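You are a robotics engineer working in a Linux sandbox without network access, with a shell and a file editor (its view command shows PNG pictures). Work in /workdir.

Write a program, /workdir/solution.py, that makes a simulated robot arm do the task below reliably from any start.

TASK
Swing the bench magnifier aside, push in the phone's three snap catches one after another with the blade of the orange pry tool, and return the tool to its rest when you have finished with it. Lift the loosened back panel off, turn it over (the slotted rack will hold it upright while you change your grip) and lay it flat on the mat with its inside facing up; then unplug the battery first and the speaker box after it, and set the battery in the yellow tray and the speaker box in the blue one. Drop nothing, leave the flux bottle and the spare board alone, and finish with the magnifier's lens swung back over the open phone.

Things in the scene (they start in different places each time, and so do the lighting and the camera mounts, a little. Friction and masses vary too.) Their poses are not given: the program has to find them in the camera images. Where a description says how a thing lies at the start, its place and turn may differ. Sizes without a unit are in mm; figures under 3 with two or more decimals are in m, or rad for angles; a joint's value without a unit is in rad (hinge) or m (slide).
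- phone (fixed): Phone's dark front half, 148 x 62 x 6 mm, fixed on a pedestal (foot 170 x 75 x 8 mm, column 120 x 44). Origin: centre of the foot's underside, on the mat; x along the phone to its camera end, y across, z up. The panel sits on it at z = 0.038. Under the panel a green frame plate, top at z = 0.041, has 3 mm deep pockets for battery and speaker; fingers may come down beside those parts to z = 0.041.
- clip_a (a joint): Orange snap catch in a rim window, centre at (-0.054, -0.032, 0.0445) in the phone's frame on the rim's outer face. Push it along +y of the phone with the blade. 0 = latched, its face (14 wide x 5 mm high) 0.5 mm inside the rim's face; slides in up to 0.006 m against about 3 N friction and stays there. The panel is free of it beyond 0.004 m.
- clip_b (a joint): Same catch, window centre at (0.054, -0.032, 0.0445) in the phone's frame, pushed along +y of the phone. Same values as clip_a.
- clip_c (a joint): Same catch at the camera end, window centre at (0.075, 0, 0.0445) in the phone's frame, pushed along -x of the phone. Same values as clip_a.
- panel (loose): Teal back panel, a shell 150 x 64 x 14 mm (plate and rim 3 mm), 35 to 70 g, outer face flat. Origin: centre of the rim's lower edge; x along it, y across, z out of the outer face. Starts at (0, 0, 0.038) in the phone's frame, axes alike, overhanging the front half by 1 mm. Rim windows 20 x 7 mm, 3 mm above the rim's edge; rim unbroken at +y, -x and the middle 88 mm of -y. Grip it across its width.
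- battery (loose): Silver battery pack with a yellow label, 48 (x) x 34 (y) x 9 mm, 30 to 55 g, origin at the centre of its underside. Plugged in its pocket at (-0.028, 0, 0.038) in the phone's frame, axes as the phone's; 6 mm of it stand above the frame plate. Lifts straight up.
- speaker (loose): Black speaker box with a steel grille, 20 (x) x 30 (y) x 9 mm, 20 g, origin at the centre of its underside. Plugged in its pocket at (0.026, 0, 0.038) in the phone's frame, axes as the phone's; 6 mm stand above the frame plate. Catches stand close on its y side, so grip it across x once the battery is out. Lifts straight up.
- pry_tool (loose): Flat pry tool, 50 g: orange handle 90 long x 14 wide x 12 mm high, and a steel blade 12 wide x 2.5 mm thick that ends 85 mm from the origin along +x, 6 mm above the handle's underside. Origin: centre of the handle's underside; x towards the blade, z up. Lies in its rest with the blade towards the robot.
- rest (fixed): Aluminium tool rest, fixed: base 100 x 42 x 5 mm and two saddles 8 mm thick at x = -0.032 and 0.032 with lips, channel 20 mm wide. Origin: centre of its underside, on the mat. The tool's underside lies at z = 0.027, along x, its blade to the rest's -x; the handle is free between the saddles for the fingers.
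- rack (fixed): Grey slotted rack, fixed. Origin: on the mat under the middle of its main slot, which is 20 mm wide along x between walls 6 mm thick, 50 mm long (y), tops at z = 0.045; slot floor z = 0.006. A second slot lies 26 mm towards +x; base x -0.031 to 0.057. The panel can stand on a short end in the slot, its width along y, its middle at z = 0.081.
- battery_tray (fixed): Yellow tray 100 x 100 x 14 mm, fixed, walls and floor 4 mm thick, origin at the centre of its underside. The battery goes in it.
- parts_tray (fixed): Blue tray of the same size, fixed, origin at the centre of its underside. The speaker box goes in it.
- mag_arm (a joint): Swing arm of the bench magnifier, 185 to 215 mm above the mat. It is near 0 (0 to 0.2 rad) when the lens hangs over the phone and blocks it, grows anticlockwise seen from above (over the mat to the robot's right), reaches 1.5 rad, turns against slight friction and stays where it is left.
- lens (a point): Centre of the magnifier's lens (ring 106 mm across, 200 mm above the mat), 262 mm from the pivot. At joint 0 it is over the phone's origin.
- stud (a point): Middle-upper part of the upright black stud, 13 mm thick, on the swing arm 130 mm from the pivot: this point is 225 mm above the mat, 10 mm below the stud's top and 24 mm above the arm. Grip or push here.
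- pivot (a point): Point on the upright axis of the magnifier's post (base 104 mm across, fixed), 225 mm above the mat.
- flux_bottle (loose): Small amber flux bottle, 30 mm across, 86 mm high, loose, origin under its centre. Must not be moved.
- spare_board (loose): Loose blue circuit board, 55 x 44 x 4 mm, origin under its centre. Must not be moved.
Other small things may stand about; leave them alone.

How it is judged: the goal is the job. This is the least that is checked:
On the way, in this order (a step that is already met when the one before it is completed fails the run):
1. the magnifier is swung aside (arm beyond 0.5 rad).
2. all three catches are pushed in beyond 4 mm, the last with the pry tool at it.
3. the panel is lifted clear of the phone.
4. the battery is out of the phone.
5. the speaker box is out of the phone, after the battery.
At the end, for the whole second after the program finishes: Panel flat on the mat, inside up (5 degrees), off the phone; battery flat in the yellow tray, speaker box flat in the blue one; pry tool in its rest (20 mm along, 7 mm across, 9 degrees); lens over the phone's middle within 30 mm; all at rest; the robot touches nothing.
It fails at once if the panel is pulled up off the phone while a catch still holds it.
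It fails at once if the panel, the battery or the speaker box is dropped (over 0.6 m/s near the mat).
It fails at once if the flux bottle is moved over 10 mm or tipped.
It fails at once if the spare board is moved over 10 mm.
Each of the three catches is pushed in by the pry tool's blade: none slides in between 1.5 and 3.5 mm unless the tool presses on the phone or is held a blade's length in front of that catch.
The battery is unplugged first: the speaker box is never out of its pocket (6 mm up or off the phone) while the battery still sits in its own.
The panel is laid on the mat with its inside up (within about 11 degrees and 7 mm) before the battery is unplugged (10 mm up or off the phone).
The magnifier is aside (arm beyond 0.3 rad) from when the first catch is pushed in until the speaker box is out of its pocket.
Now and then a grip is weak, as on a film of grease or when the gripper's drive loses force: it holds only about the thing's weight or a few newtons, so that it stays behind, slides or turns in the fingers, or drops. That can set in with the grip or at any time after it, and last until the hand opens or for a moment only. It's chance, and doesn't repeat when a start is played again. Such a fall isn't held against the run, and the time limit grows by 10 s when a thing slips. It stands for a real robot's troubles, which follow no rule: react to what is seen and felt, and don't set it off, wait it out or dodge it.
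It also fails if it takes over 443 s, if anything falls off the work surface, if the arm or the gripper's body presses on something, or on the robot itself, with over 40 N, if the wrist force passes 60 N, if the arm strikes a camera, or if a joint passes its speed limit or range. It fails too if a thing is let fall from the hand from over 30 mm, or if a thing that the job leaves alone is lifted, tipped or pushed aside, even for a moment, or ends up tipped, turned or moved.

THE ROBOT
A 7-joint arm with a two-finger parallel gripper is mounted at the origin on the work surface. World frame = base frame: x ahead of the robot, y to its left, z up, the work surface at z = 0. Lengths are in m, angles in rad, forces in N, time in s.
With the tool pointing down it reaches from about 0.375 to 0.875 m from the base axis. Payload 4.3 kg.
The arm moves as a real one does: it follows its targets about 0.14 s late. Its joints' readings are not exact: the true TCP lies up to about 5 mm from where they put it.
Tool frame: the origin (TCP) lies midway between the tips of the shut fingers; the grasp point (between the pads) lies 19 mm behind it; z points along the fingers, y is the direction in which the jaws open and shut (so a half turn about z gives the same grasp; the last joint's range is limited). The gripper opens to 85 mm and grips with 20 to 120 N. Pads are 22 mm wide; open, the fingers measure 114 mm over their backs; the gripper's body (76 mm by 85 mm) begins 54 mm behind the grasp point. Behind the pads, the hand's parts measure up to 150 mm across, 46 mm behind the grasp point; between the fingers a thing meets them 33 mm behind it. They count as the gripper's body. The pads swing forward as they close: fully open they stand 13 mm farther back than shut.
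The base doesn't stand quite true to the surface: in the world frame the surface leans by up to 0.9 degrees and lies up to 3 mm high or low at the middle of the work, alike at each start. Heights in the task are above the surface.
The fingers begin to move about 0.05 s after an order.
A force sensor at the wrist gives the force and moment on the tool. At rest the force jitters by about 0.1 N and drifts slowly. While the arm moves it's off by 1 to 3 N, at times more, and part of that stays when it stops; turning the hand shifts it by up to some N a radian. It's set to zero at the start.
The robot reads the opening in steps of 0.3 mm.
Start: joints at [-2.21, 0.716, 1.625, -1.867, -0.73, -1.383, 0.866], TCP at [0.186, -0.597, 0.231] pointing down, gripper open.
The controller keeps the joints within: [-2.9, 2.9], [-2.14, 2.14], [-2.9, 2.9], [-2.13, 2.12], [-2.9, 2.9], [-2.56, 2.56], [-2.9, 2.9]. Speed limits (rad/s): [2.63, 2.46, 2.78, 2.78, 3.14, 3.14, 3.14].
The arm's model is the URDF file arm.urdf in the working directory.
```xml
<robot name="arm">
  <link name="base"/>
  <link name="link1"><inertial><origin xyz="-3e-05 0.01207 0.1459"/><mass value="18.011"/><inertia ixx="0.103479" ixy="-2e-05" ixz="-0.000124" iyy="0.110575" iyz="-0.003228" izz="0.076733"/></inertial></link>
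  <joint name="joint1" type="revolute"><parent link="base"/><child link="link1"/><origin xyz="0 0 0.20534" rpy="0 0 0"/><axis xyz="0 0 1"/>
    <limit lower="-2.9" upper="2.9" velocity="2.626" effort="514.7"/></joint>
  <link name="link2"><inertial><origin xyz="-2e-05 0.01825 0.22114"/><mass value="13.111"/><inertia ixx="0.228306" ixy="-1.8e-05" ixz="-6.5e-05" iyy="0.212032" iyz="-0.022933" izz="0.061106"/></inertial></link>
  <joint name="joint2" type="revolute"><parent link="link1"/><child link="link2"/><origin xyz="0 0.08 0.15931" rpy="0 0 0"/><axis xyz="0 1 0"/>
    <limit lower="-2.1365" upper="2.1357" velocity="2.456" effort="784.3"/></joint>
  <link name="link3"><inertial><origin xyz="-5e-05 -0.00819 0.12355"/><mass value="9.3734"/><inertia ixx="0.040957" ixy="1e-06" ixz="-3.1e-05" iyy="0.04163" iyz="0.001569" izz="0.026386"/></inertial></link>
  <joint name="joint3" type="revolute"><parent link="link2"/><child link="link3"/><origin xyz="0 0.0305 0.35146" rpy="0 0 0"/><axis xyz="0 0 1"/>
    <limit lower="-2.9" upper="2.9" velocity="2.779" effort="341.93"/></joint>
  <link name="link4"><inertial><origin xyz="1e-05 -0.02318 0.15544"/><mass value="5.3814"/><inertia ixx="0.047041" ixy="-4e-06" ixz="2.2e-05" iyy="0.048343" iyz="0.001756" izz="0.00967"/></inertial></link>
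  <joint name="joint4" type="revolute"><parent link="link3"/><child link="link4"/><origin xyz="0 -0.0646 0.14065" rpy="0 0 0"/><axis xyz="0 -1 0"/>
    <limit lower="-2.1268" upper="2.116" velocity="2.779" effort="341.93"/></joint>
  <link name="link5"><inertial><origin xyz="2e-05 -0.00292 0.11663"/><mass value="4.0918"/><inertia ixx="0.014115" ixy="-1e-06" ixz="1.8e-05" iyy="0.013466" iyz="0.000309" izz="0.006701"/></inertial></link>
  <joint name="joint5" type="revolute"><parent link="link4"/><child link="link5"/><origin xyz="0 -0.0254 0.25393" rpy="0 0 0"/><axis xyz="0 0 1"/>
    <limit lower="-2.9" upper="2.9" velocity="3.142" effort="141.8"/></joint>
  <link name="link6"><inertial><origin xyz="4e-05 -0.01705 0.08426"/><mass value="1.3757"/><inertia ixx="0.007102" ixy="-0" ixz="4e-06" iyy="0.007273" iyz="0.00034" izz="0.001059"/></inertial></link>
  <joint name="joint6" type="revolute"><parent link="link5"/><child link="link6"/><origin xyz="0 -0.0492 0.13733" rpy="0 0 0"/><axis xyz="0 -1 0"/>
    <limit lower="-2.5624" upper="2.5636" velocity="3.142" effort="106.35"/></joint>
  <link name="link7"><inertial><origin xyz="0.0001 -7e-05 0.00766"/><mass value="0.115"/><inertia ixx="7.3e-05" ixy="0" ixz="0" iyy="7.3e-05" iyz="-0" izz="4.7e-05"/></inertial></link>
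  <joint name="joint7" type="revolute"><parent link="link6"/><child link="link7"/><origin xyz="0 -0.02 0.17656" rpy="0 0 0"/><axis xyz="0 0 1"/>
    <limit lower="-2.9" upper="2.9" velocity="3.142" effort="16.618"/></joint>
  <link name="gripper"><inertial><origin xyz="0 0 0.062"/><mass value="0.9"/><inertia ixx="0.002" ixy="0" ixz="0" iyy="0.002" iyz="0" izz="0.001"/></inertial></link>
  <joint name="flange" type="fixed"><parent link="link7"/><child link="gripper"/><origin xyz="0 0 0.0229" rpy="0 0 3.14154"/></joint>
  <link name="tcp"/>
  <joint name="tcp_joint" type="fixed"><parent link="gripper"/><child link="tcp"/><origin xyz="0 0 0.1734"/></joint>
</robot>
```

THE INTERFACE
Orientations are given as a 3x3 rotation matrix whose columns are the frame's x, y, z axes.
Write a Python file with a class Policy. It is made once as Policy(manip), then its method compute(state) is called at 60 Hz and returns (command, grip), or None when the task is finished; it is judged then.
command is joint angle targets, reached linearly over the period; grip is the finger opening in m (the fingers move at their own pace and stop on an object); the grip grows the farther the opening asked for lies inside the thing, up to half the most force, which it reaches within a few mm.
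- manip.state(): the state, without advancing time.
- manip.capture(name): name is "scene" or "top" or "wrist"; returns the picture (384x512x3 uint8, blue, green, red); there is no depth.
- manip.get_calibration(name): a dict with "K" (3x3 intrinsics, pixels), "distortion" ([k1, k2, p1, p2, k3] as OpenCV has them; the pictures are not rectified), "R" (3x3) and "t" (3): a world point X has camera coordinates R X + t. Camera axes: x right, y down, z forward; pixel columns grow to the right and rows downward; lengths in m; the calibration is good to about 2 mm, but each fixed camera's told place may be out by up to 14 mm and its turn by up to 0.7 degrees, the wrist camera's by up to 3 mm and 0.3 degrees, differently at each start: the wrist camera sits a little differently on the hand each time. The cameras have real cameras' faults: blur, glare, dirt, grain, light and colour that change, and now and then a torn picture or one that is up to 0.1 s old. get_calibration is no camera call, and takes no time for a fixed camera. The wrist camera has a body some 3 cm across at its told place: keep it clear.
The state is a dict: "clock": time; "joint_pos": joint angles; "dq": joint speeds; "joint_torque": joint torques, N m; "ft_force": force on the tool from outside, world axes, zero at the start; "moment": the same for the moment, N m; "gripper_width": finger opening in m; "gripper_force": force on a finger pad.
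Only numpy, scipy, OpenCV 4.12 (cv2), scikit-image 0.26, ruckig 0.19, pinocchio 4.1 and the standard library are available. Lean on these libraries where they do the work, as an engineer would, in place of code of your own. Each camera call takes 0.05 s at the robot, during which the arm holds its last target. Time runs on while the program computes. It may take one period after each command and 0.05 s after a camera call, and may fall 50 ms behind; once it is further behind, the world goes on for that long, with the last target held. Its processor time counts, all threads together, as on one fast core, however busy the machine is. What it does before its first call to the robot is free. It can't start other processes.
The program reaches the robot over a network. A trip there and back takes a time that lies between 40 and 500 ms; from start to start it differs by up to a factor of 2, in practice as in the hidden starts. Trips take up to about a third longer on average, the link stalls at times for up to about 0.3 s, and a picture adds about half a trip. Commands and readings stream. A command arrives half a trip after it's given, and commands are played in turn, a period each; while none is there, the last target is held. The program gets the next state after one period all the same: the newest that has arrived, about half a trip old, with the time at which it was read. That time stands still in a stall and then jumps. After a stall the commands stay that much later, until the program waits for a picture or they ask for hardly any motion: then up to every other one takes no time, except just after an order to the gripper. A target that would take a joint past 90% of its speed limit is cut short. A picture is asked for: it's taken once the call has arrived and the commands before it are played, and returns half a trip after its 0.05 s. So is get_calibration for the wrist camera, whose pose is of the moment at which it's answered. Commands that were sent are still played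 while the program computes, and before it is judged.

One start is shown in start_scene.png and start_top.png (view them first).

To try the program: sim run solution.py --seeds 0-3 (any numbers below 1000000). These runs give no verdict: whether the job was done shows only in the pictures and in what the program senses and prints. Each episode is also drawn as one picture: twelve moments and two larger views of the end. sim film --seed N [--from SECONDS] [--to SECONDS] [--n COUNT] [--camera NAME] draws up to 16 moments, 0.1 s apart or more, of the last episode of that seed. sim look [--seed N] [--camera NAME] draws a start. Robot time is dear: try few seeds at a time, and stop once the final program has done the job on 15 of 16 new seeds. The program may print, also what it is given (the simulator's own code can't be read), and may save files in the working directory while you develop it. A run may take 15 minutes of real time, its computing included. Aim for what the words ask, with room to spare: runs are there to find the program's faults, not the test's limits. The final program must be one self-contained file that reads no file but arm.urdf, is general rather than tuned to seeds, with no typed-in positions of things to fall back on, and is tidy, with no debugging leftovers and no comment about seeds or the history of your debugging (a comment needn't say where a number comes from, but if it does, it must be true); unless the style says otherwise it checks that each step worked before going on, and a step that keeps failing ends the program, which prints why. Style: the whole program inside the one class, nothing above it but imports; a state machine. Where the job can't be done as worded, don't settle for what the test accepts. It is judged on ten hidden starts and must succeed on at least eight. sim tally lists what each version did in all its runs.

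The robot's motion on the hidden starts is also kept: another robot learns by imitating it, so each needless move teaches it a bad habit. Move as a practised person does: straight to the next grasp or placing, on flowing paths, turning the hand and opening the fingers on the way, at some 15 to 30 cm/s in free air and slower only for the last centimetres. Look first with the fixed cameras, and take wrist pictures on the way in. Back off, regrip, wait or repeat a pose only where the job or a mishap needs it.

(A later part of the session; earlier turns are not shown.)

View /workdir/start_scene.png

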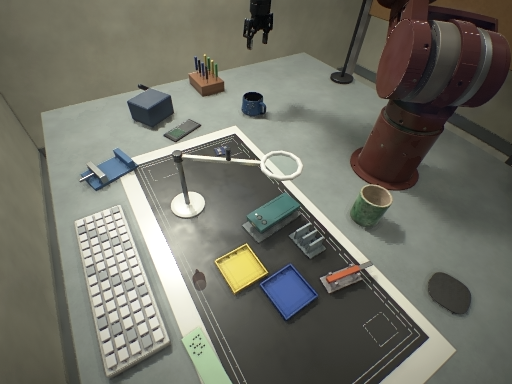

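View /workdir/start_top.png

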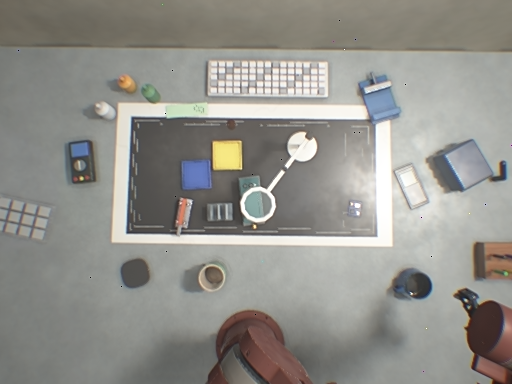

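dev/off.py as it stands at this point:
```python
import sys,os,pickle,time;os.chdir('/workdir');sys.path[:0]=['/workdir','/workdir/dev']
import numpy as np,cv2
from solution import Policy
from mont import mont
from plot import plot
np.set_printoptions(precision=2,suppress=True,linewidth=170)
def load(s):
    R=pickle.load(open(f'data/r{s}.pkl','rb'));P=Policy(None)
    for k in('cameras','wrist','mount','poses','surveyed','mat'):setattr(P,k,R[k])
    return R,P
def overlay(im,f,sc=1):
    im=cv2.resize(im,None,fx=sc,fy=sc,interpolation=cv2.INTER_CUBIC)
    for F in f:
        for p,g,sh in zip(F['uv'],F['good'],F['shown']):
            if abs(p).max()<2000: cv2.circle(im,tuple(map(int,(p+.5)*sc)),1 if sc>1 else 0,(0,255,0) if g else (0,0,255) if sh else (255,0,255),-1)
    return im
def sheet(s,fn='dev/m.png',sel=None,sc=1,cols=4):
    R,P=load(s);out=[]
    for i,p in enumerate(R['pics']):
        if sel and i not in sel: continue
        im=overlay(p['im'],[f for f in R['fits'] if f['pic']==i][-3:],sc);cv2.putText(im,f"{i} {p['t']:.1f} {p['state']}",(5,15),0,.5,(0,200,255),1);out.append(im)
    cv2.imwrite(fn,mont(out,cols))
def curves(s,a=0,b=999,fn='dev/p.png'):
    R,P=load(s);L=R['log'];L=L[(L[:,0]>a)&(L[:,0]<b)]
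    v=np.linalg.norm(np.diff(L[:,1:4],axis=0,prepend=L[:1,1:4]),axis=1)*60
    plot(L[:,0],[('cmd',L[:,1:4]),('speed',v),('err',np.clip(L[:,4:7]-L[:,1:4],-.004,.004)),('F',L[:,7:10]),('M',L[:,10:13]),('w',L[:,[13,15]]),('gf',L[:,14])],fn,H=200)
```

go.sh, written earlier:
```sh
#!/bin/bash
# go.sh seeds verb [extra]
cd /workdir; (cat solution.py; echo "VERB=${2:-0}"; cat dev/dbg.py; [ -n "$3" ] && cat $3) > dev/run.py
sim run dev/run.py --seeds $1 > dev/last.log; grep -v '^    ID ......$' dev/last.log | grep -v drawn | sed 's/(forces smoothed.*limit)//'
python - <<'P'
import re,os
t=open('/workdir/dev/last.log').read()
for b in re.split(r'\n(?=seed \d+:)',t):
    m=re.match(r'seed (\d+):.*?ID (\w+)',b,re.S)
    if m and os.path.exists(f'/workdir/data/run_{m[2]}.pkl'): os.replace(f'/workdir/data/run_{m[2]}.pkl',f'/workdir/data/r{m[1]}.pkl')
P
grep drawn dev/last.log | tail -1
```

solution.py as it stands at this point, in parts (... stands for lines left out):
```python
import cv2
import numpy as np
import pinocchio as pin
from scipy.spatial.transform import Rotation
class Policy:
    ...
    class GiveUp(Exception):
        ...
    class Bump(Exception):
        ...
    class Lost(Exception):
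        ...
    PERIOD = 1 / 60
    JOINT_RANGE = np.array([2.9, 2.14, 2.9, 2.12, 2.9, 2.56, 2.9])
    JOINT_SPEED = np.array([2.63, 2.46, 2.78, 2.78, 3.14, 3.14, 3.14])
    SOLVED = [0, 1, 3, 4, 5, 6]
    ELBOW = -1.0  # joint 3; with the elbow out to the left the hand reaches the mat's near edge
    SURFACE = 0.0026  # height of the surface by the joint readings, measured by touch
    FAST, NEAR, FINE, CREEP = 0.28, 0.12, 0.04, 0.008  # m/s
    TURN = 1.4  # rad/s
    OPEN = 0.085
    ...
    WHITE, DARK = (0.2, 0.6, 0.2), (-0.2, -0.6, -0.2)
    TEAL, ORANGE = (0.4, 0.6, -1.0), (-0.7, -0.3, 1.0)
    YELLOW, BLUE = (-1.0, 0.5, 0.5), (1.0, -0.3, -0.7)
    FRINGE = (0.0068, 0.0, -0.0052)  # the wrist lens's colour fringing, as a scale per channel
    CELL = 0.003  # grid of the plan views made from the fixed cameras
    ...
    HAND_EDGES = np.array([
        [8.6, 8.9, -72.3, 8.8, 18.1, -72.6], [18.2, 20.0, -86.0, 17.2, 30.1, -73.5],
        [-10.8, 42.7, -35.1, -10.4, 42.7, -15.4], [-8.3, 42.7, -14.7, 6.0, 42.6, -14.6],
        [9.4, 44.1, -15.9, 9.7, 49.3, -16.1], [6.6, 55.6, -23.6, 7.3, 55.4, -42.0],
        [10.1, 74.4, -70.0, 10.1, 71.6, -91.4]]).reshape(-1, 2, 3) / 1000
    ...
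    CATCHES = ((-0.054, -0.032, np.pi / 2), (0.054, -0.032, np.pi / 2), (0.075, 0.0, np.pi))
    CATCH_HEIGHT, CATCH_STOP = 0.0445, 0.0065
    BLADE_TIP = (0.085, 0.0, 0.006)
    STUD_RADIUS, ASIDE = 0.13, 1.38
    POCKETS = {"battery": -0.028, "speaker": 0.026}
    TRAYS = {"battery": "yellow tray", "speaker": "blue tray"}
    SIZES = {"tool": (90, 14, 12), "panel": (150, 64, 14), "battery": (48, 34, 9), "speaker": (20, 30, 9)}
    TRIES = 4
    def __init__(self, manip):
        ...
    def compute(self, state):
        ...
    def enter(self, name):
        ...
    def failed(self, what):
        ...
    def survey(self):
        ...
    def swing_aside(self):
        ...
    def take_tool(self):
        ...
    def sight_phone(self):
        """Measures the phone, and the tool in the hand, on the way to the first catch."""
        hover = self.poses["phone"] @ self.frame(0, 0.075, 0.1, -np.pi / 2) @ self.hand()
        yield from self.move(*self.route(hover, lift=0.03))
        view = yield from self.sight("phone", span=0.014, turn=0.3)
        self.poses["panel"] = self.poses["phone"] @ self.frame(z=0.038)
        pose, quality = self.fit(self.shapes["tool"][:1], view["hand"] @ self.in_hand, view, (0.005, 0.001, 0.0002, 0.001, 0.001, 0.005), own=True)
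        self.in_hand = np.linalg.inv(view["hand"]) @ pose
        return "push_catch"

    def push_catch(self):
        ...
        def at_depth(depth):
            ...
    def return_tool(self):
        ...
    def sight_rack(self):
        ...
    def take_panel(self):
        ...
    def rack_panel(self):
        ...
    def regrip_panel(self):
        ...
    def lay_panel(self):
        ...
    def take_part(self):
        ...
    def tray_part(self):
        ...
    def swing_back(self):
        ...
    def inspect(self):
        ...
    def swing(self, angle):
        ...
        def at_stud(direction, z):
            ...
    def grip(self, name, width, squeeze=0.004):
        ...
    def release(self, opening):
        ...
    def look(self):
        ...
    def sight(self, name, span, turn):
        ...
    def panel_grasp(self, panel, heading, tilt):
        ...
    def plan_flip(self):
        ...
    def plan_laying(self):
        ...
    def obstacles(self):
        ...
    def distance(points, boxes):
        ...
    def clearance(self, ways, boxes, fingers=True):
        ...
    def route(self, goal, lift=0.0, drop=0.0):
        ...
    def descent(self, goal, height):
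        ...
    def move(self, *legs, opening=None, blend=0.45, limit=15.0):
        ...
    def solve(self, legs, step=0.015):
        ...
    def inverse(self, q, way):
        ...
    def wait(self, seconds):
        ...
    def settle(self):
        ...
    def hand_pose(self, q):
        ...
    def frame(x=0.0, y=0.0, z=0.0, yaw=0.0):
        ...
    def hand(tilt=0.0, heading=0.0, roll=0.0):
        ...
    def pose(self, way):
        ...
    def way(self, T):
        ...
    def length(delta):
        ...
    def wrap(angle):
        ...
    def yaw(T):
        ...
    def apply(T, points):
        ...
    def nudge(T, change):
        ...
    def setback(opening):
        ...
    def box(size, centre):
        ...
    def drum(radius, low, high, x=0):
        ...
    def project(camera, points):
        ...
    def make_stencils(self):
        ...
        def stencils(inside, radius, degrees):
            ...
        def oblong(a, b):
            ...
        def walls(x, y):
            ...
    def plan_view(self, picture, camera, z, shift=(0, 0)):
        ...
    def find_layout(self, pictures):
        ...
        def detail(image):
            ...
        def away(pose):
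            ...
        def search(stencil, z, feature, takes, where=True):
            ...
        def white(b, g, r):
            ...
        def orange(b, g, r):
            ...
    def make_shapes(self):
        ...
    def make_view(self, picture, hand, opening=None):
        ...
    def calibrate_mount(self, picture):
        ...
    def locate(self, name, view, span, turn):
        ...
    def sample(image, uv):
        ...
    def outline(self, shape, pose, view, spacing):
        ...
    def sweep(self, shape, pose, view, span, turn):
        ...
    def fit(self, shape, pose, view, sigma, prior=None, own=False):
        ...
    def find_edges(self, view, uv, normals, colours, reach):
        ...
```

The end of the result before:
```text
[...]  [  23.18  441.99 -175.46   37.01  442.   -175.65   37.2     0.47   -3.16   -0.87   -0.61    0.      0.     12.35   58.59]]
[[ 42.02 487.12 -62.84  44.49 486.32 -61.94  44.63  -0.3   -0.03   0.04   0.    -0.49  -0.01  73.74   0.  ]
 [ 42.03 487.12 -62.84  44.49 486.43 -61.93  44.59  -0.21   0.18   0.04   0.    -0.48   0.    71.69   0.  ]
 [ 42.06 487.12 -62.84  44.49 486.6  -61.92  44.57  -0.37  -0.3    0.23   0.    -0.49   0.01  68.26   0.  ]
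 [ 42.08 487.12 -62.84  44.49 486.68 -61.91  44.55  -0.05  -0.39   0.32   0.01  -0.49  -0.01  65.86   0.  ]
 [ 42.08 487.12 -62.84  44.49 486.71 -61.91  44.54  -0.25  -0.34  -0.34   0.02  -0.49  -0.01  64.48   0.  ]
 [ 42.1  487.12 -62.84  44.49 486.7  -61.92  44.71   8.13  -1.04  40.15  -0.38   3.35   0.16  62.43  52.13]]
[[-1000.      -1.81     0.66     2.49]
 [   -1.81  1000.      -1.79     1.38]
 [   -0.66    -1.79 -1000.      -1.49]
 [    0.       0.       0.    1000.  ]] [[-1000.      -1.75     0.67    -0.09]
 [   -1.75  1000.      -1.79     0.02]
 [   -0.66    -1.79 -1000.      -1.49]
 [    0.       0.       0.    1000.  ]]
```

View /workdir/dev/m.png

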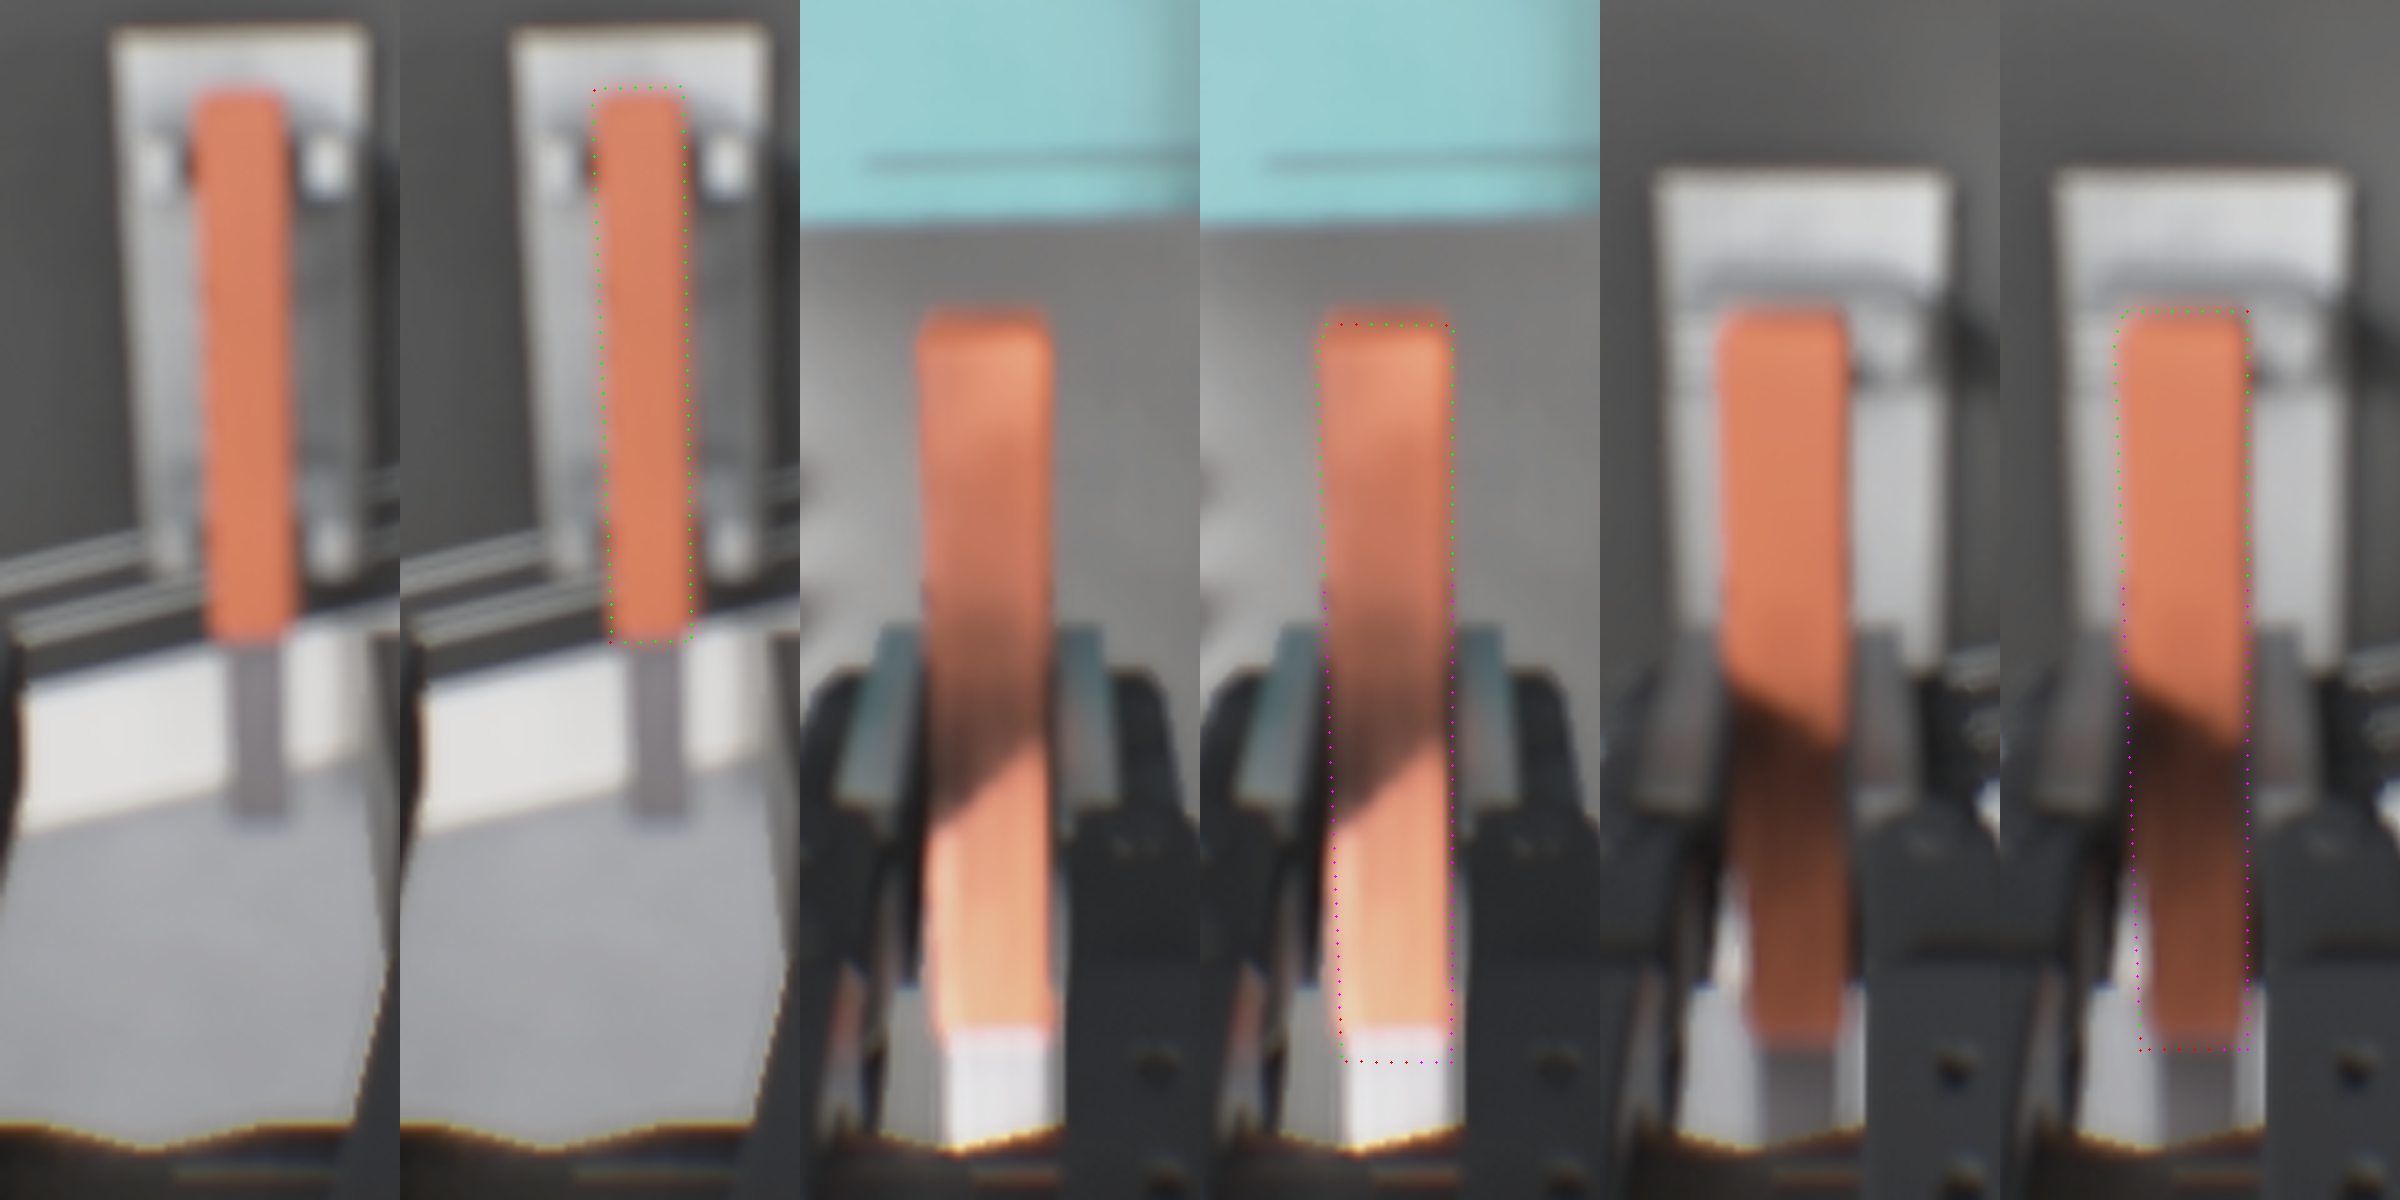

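```bash
cd /workdir; python - <<'E'
s=open('solution.py').read()
s=s.replace('''own=True)
        self.in_hand = np.linalg.inv(view["hand"]) @ pose
''','''own=True)
''')
open('solution.py','w').write(s)
E
cat > dev/x1.py <<'E'
class Policy(Policy):
    def grip(s,name,width,squeeze=0):
        s.opening=width+.001
        yield from s.wait(.8)
        for k in range(14):
            s.opening-=.0002
            yield from s.wait(.6)
            st=s.state;print(name,round((s.opening-width)*1e3,1),round((st['gripper_width']-width)*1e3,2),round(st['gripper_force'],1),st['ft_force'].round(1))
            if st['gripper_force']>24 or np.linalg.norm(st['ft_force'])>25:break
        s.held,s.grip_width=name,width
        s.in_hand=np.linalg.inv(s.hand_pose(s.state["joint_pos"]))@s.poses[name]
E
dev/go.sh 3 1 dev/x1.py; cd dev;python -c "
from off import *
sheet(3);curves(3,40,140)"
```

```text
seed 3: ran (125.71 s, 1.03 s of it while the program computed)
  peaks : {'wrist_N': 59.85, 'joint_speed': 0.62}
  printed:
       fit hand q=0.96 at [ 0.4  0.7 -0.8] d [ 0.4  0.7 -0.8] [ 0.  -0.1 -0. ] [0.3]
       fit hand q=0.96 at [ 0.4  0.7 -0.8] d [-0.  0.  0.] [ 0. -0.  0.] [0.3]
    0.0 -> swing_aside
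       fit magnifier q=0.83 at [ 667.4 -253.5   -0. ] d [ 1.1  0.4 -0. ] [-0.  -0.  -0.5] [-0.3 -0.1 -0.3 -0.2]
       fit phone q=0.70 at [490.2 -59.4  -0. ] d [-0.3 -1.  -0. ] [-0.   0.  -1.5] [-0.8]
       fit magnifier q=0.76 at [ 6.692e+02 -2.553e+02 -1.000e-01] d [ 0.1 -0.3 -0.1] [-0.  -0.   0.3] [-0.2 -0.8 -0.3 -0.1]
    10.5 -> take_tool
       fit tool q=0.98 at [431.9 240.4  27. ] d [-1.4  0.5 -0. ] [0.  0.  1.2] [-0.3]
    tool 0.8 0.75 0.1 [-0.2 -0.  -0. ]
    tool 0.6 0.75 0.1 [ 0.   0.3 -0. ]
    tool 0.4 0.41 0.1 [ 0.   0.2 -0.1]
    tool 0.2 0.06 0.1 [-0.1  0.2 -0.2]
    tool -0.0 0.06 0.6 [-0.  -0.2  0.1]
    tool -0.2 -0.28 4.3 [-0.4  0.1  1.8]
    tool -0.4 -0.28 8.5 [-0.8 -0.1  3.8]
    tool -0.6 -0.28 12.7 [-1.   0.4  5.9]
    tool -0.8 -0.28 16.9 [-1.4  0.6  8. ]
    tool -1.0 -0.62 21.2 [-1.8  0.5  9.9]
    tool -1.2 -0.62 25.4 [-2.   0.8 11.8]
    23.5 -> sight_phone
       fit phone q=0.95 at [ 4.914e+02 -6.290e+01 -1.000e-01] d [-0.7  0.6 -0.1] [-0.  -0.  -1.3] [-0.6]
       fit tool q=0.76 at [489.5  12.2 102.3] d [-0.5 -0.1 -0. ] [-0.  -0.  -0.1] [-0.5]
    26.2 -> push_catch
    30.7 -> push_catch
    34.6 -> push_catch
    39.5 -> return_tool
       fit tool q=0.84 at [430.2 240.3  62.1] d [ 1.8 -0.3 -0. ] [-0.  0.  0.] [-0.7]
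    44.2 -> sight_rack
       fit rack q=0.90 at [574.5  84.2   0. ] d [-0.4  0.3  0. ] [-0.  -0.   0.4] [-0.1  0.1  0.2 -0.4]
    46.5 -> take_panel
    panel 0.8 0.83 0.1 [ 0.2 -0.  -0.1]
    panel 0.6 0.48 0.1 [0.  0.2 0.1]
    panel 0.4 0.48 0.1 [0.3 0.4 0. ]
    panel 0.2 0.14 0.1 [ 0.2  0.2 -0. ]
    panel -0.0 0.14 0.3 [0.2 0.2 0.2]
    panel -0.2 -0.2 4.1 [ 0.5 -0.1  2.9]
    panel -0.4 -0.2 8.3 [ 1.2 -0.   5.6]
    panel -0.6 -0.2 12.4 [ 2.  -0.   7.9]
    panel -0.8 -0.55 16.5 [ 2.8  0.1 10.4]
    panel -1.0 -0.55 20.6 [ 3.6  0.  12.8]
    panel -1.2 -0.89 24.7 [ 4.2  0.2 15.5]
    55.7 -> rack_panel
       fit panel q=0.70 at [575.   77.9 137.5] d [-0.7  0.2  0.6] [-0.1  0.  -0.1] [-0.]
       fit panel q=0.31 at [575.3  79.7  81.3] d [-0.4 -0.5 -1.4] [-0.  -0.6 -0.1] [0.]
    61.8 -> regrip_panel
    panel 0.8 0.83 0.0 [-0.4 -0.4  0.1]
    panel 0.6 0.48 0.0 [ 0.  -0.4  0.1]
    panel 0.4 0.48 0.1 [-0.5 -0.2  0.3]
    panel 0.2 0.14 0.1 [-0.3  0.   0.4]
    panel -0.0 0.14 0.1 [-0.6 -0.3  0.1]
    panel -0.2 -0.2 1.1 [-0.5 -0.2  0.8]
    panel -0.4 -0.2 2.1 [-0.5 -0.2  1.1]
    panel -0.6 -0.55 3.2 [-0.7  0.2  1.3]
    panel -0.8 -0.89 4.3 [-0.6  0.4  2. ]
    panel -1.0 -0.89 5.4 [-0.8  0.7  2.7]
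    panel -1.2 -1.23 6.5 [-0.8  0.9  3.2]
    panel -1.4 -1.23 7.6 [-0.8  1.1  4. ]
    panel -1.6 -1.57 8.8 [-1.   1.7  4.6]
    panel -1.8 -1.57 9.9 [-1.2  1.7  5.1]
    72.9 -> lay_panel
       fit panel q=1.00 at [675.7 -27.   48.4] d [ 1.6 -0.4  6.5] [-0.   0.4  0.1] [-0.2]
       fit panel q=0.90 at [675.  -28.1  14.2] d [1.2 0.2 0.5] [-0.  -2.   0.3] [0.]
    78.6 -> take_part
    battery 0.8 0.64 0.0 [-0.1 -0.1 -0.2]
    battery 0.6 0.64 0.1 [ 0.1 -0.2  0.1]
    battery 0.4 0.3 0.0 [-0.3 -0.2  0.3]
    battery 0.2 0.3 0.1 [0.1 0.1 0.1]
    battery 0.0 -0.04 0.1 [-0.   0.2  0.2]
    battery -0.2 -0.04 3.3 [-0.1  0.2  2.6]
    battery -0.4 -0.39 6.6 [-0.5  0.5  4.9]
    battery -0.6 -0.39 9.9 [-0.7  0.9  7. ]
    battery -0.8 -0.39 13.2 [-1.   1.   9.7]
    battery -1.0 -0.73 16.5 [-1.   1.3 11.8]
    battery -1.2 -0.73 19.8 [-1.1  1.7 14.2]
    battery -1.4 -0.73 23.1 [-1.4  1.6 16.6]
    battery -1.6 -1.07 26.4 [-1.8  1.9 18.9]
    92.0 -> tray_part
    96.7 -> take_part
    speaker 0.8 0.92 0.0 [ 0.4  0.2 -0.1]
    speaker 0.6 0.58 0.0 [ 0.3  0.1 -0.2]
    speaker 0.4 0.24 0.0 [ 0.5  0.3 -0.2]
    speaker 0.2 0.24 0.0 [0.4 0.2 0. ]
    speaker 0.0 -0.11 0.1 [0.4 0.2 0.1]
    speaker -0.2 -0.11 3.2 [0.2 0.5 1.5]
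    speaker -0.4 -0.11 6.4 [0.4 0.5 3.3]
    speaker -0.6 -0.45 9.5 [0.1 0.7 4.3]
    speaker -0.8 -0.45 12.7 [-0.2  1.1  6.1]
    speaker -1.0 -0.79 15.9 [-0.2  1.1  7.7]
    speaker -1.2 -0.79 19.1 [-0.3  1.3  9.3]
    speaker -1.4 -0.79 22.3 [-0.5  1.3 10.7]
    speaker -1.6 -1.14 25.4 [-0.6  1.6 12. ]
    109.3 -> tray_part
    114.2 -> swing_back
       fit magnifier q=0.88 at [ 669.4 -254.7   -0. ] d [ 2.2  0.4 -0. ] [-0.   0.  -0.3] [-0.1 -0.5 -0.2 -0.2]
       fit magnifier q=0.82 at [ 6.694e+02 -2.539e+02 -1.000e-01] d [ 0.6 -0.5 -0.1] [-0. -0. -0.] [-0.3 -0.  -0.8 -0.4]
    122.8 -> inspect
    124.0 -> done
    ID d22dc5 END done
1 run
seed 3 drawn, picture: /workdir/pics/film_37_3.png
```

View /workdir/dev/p.png

View /workdir/dev/m.png

View /workdir/pics/film_37_3.png

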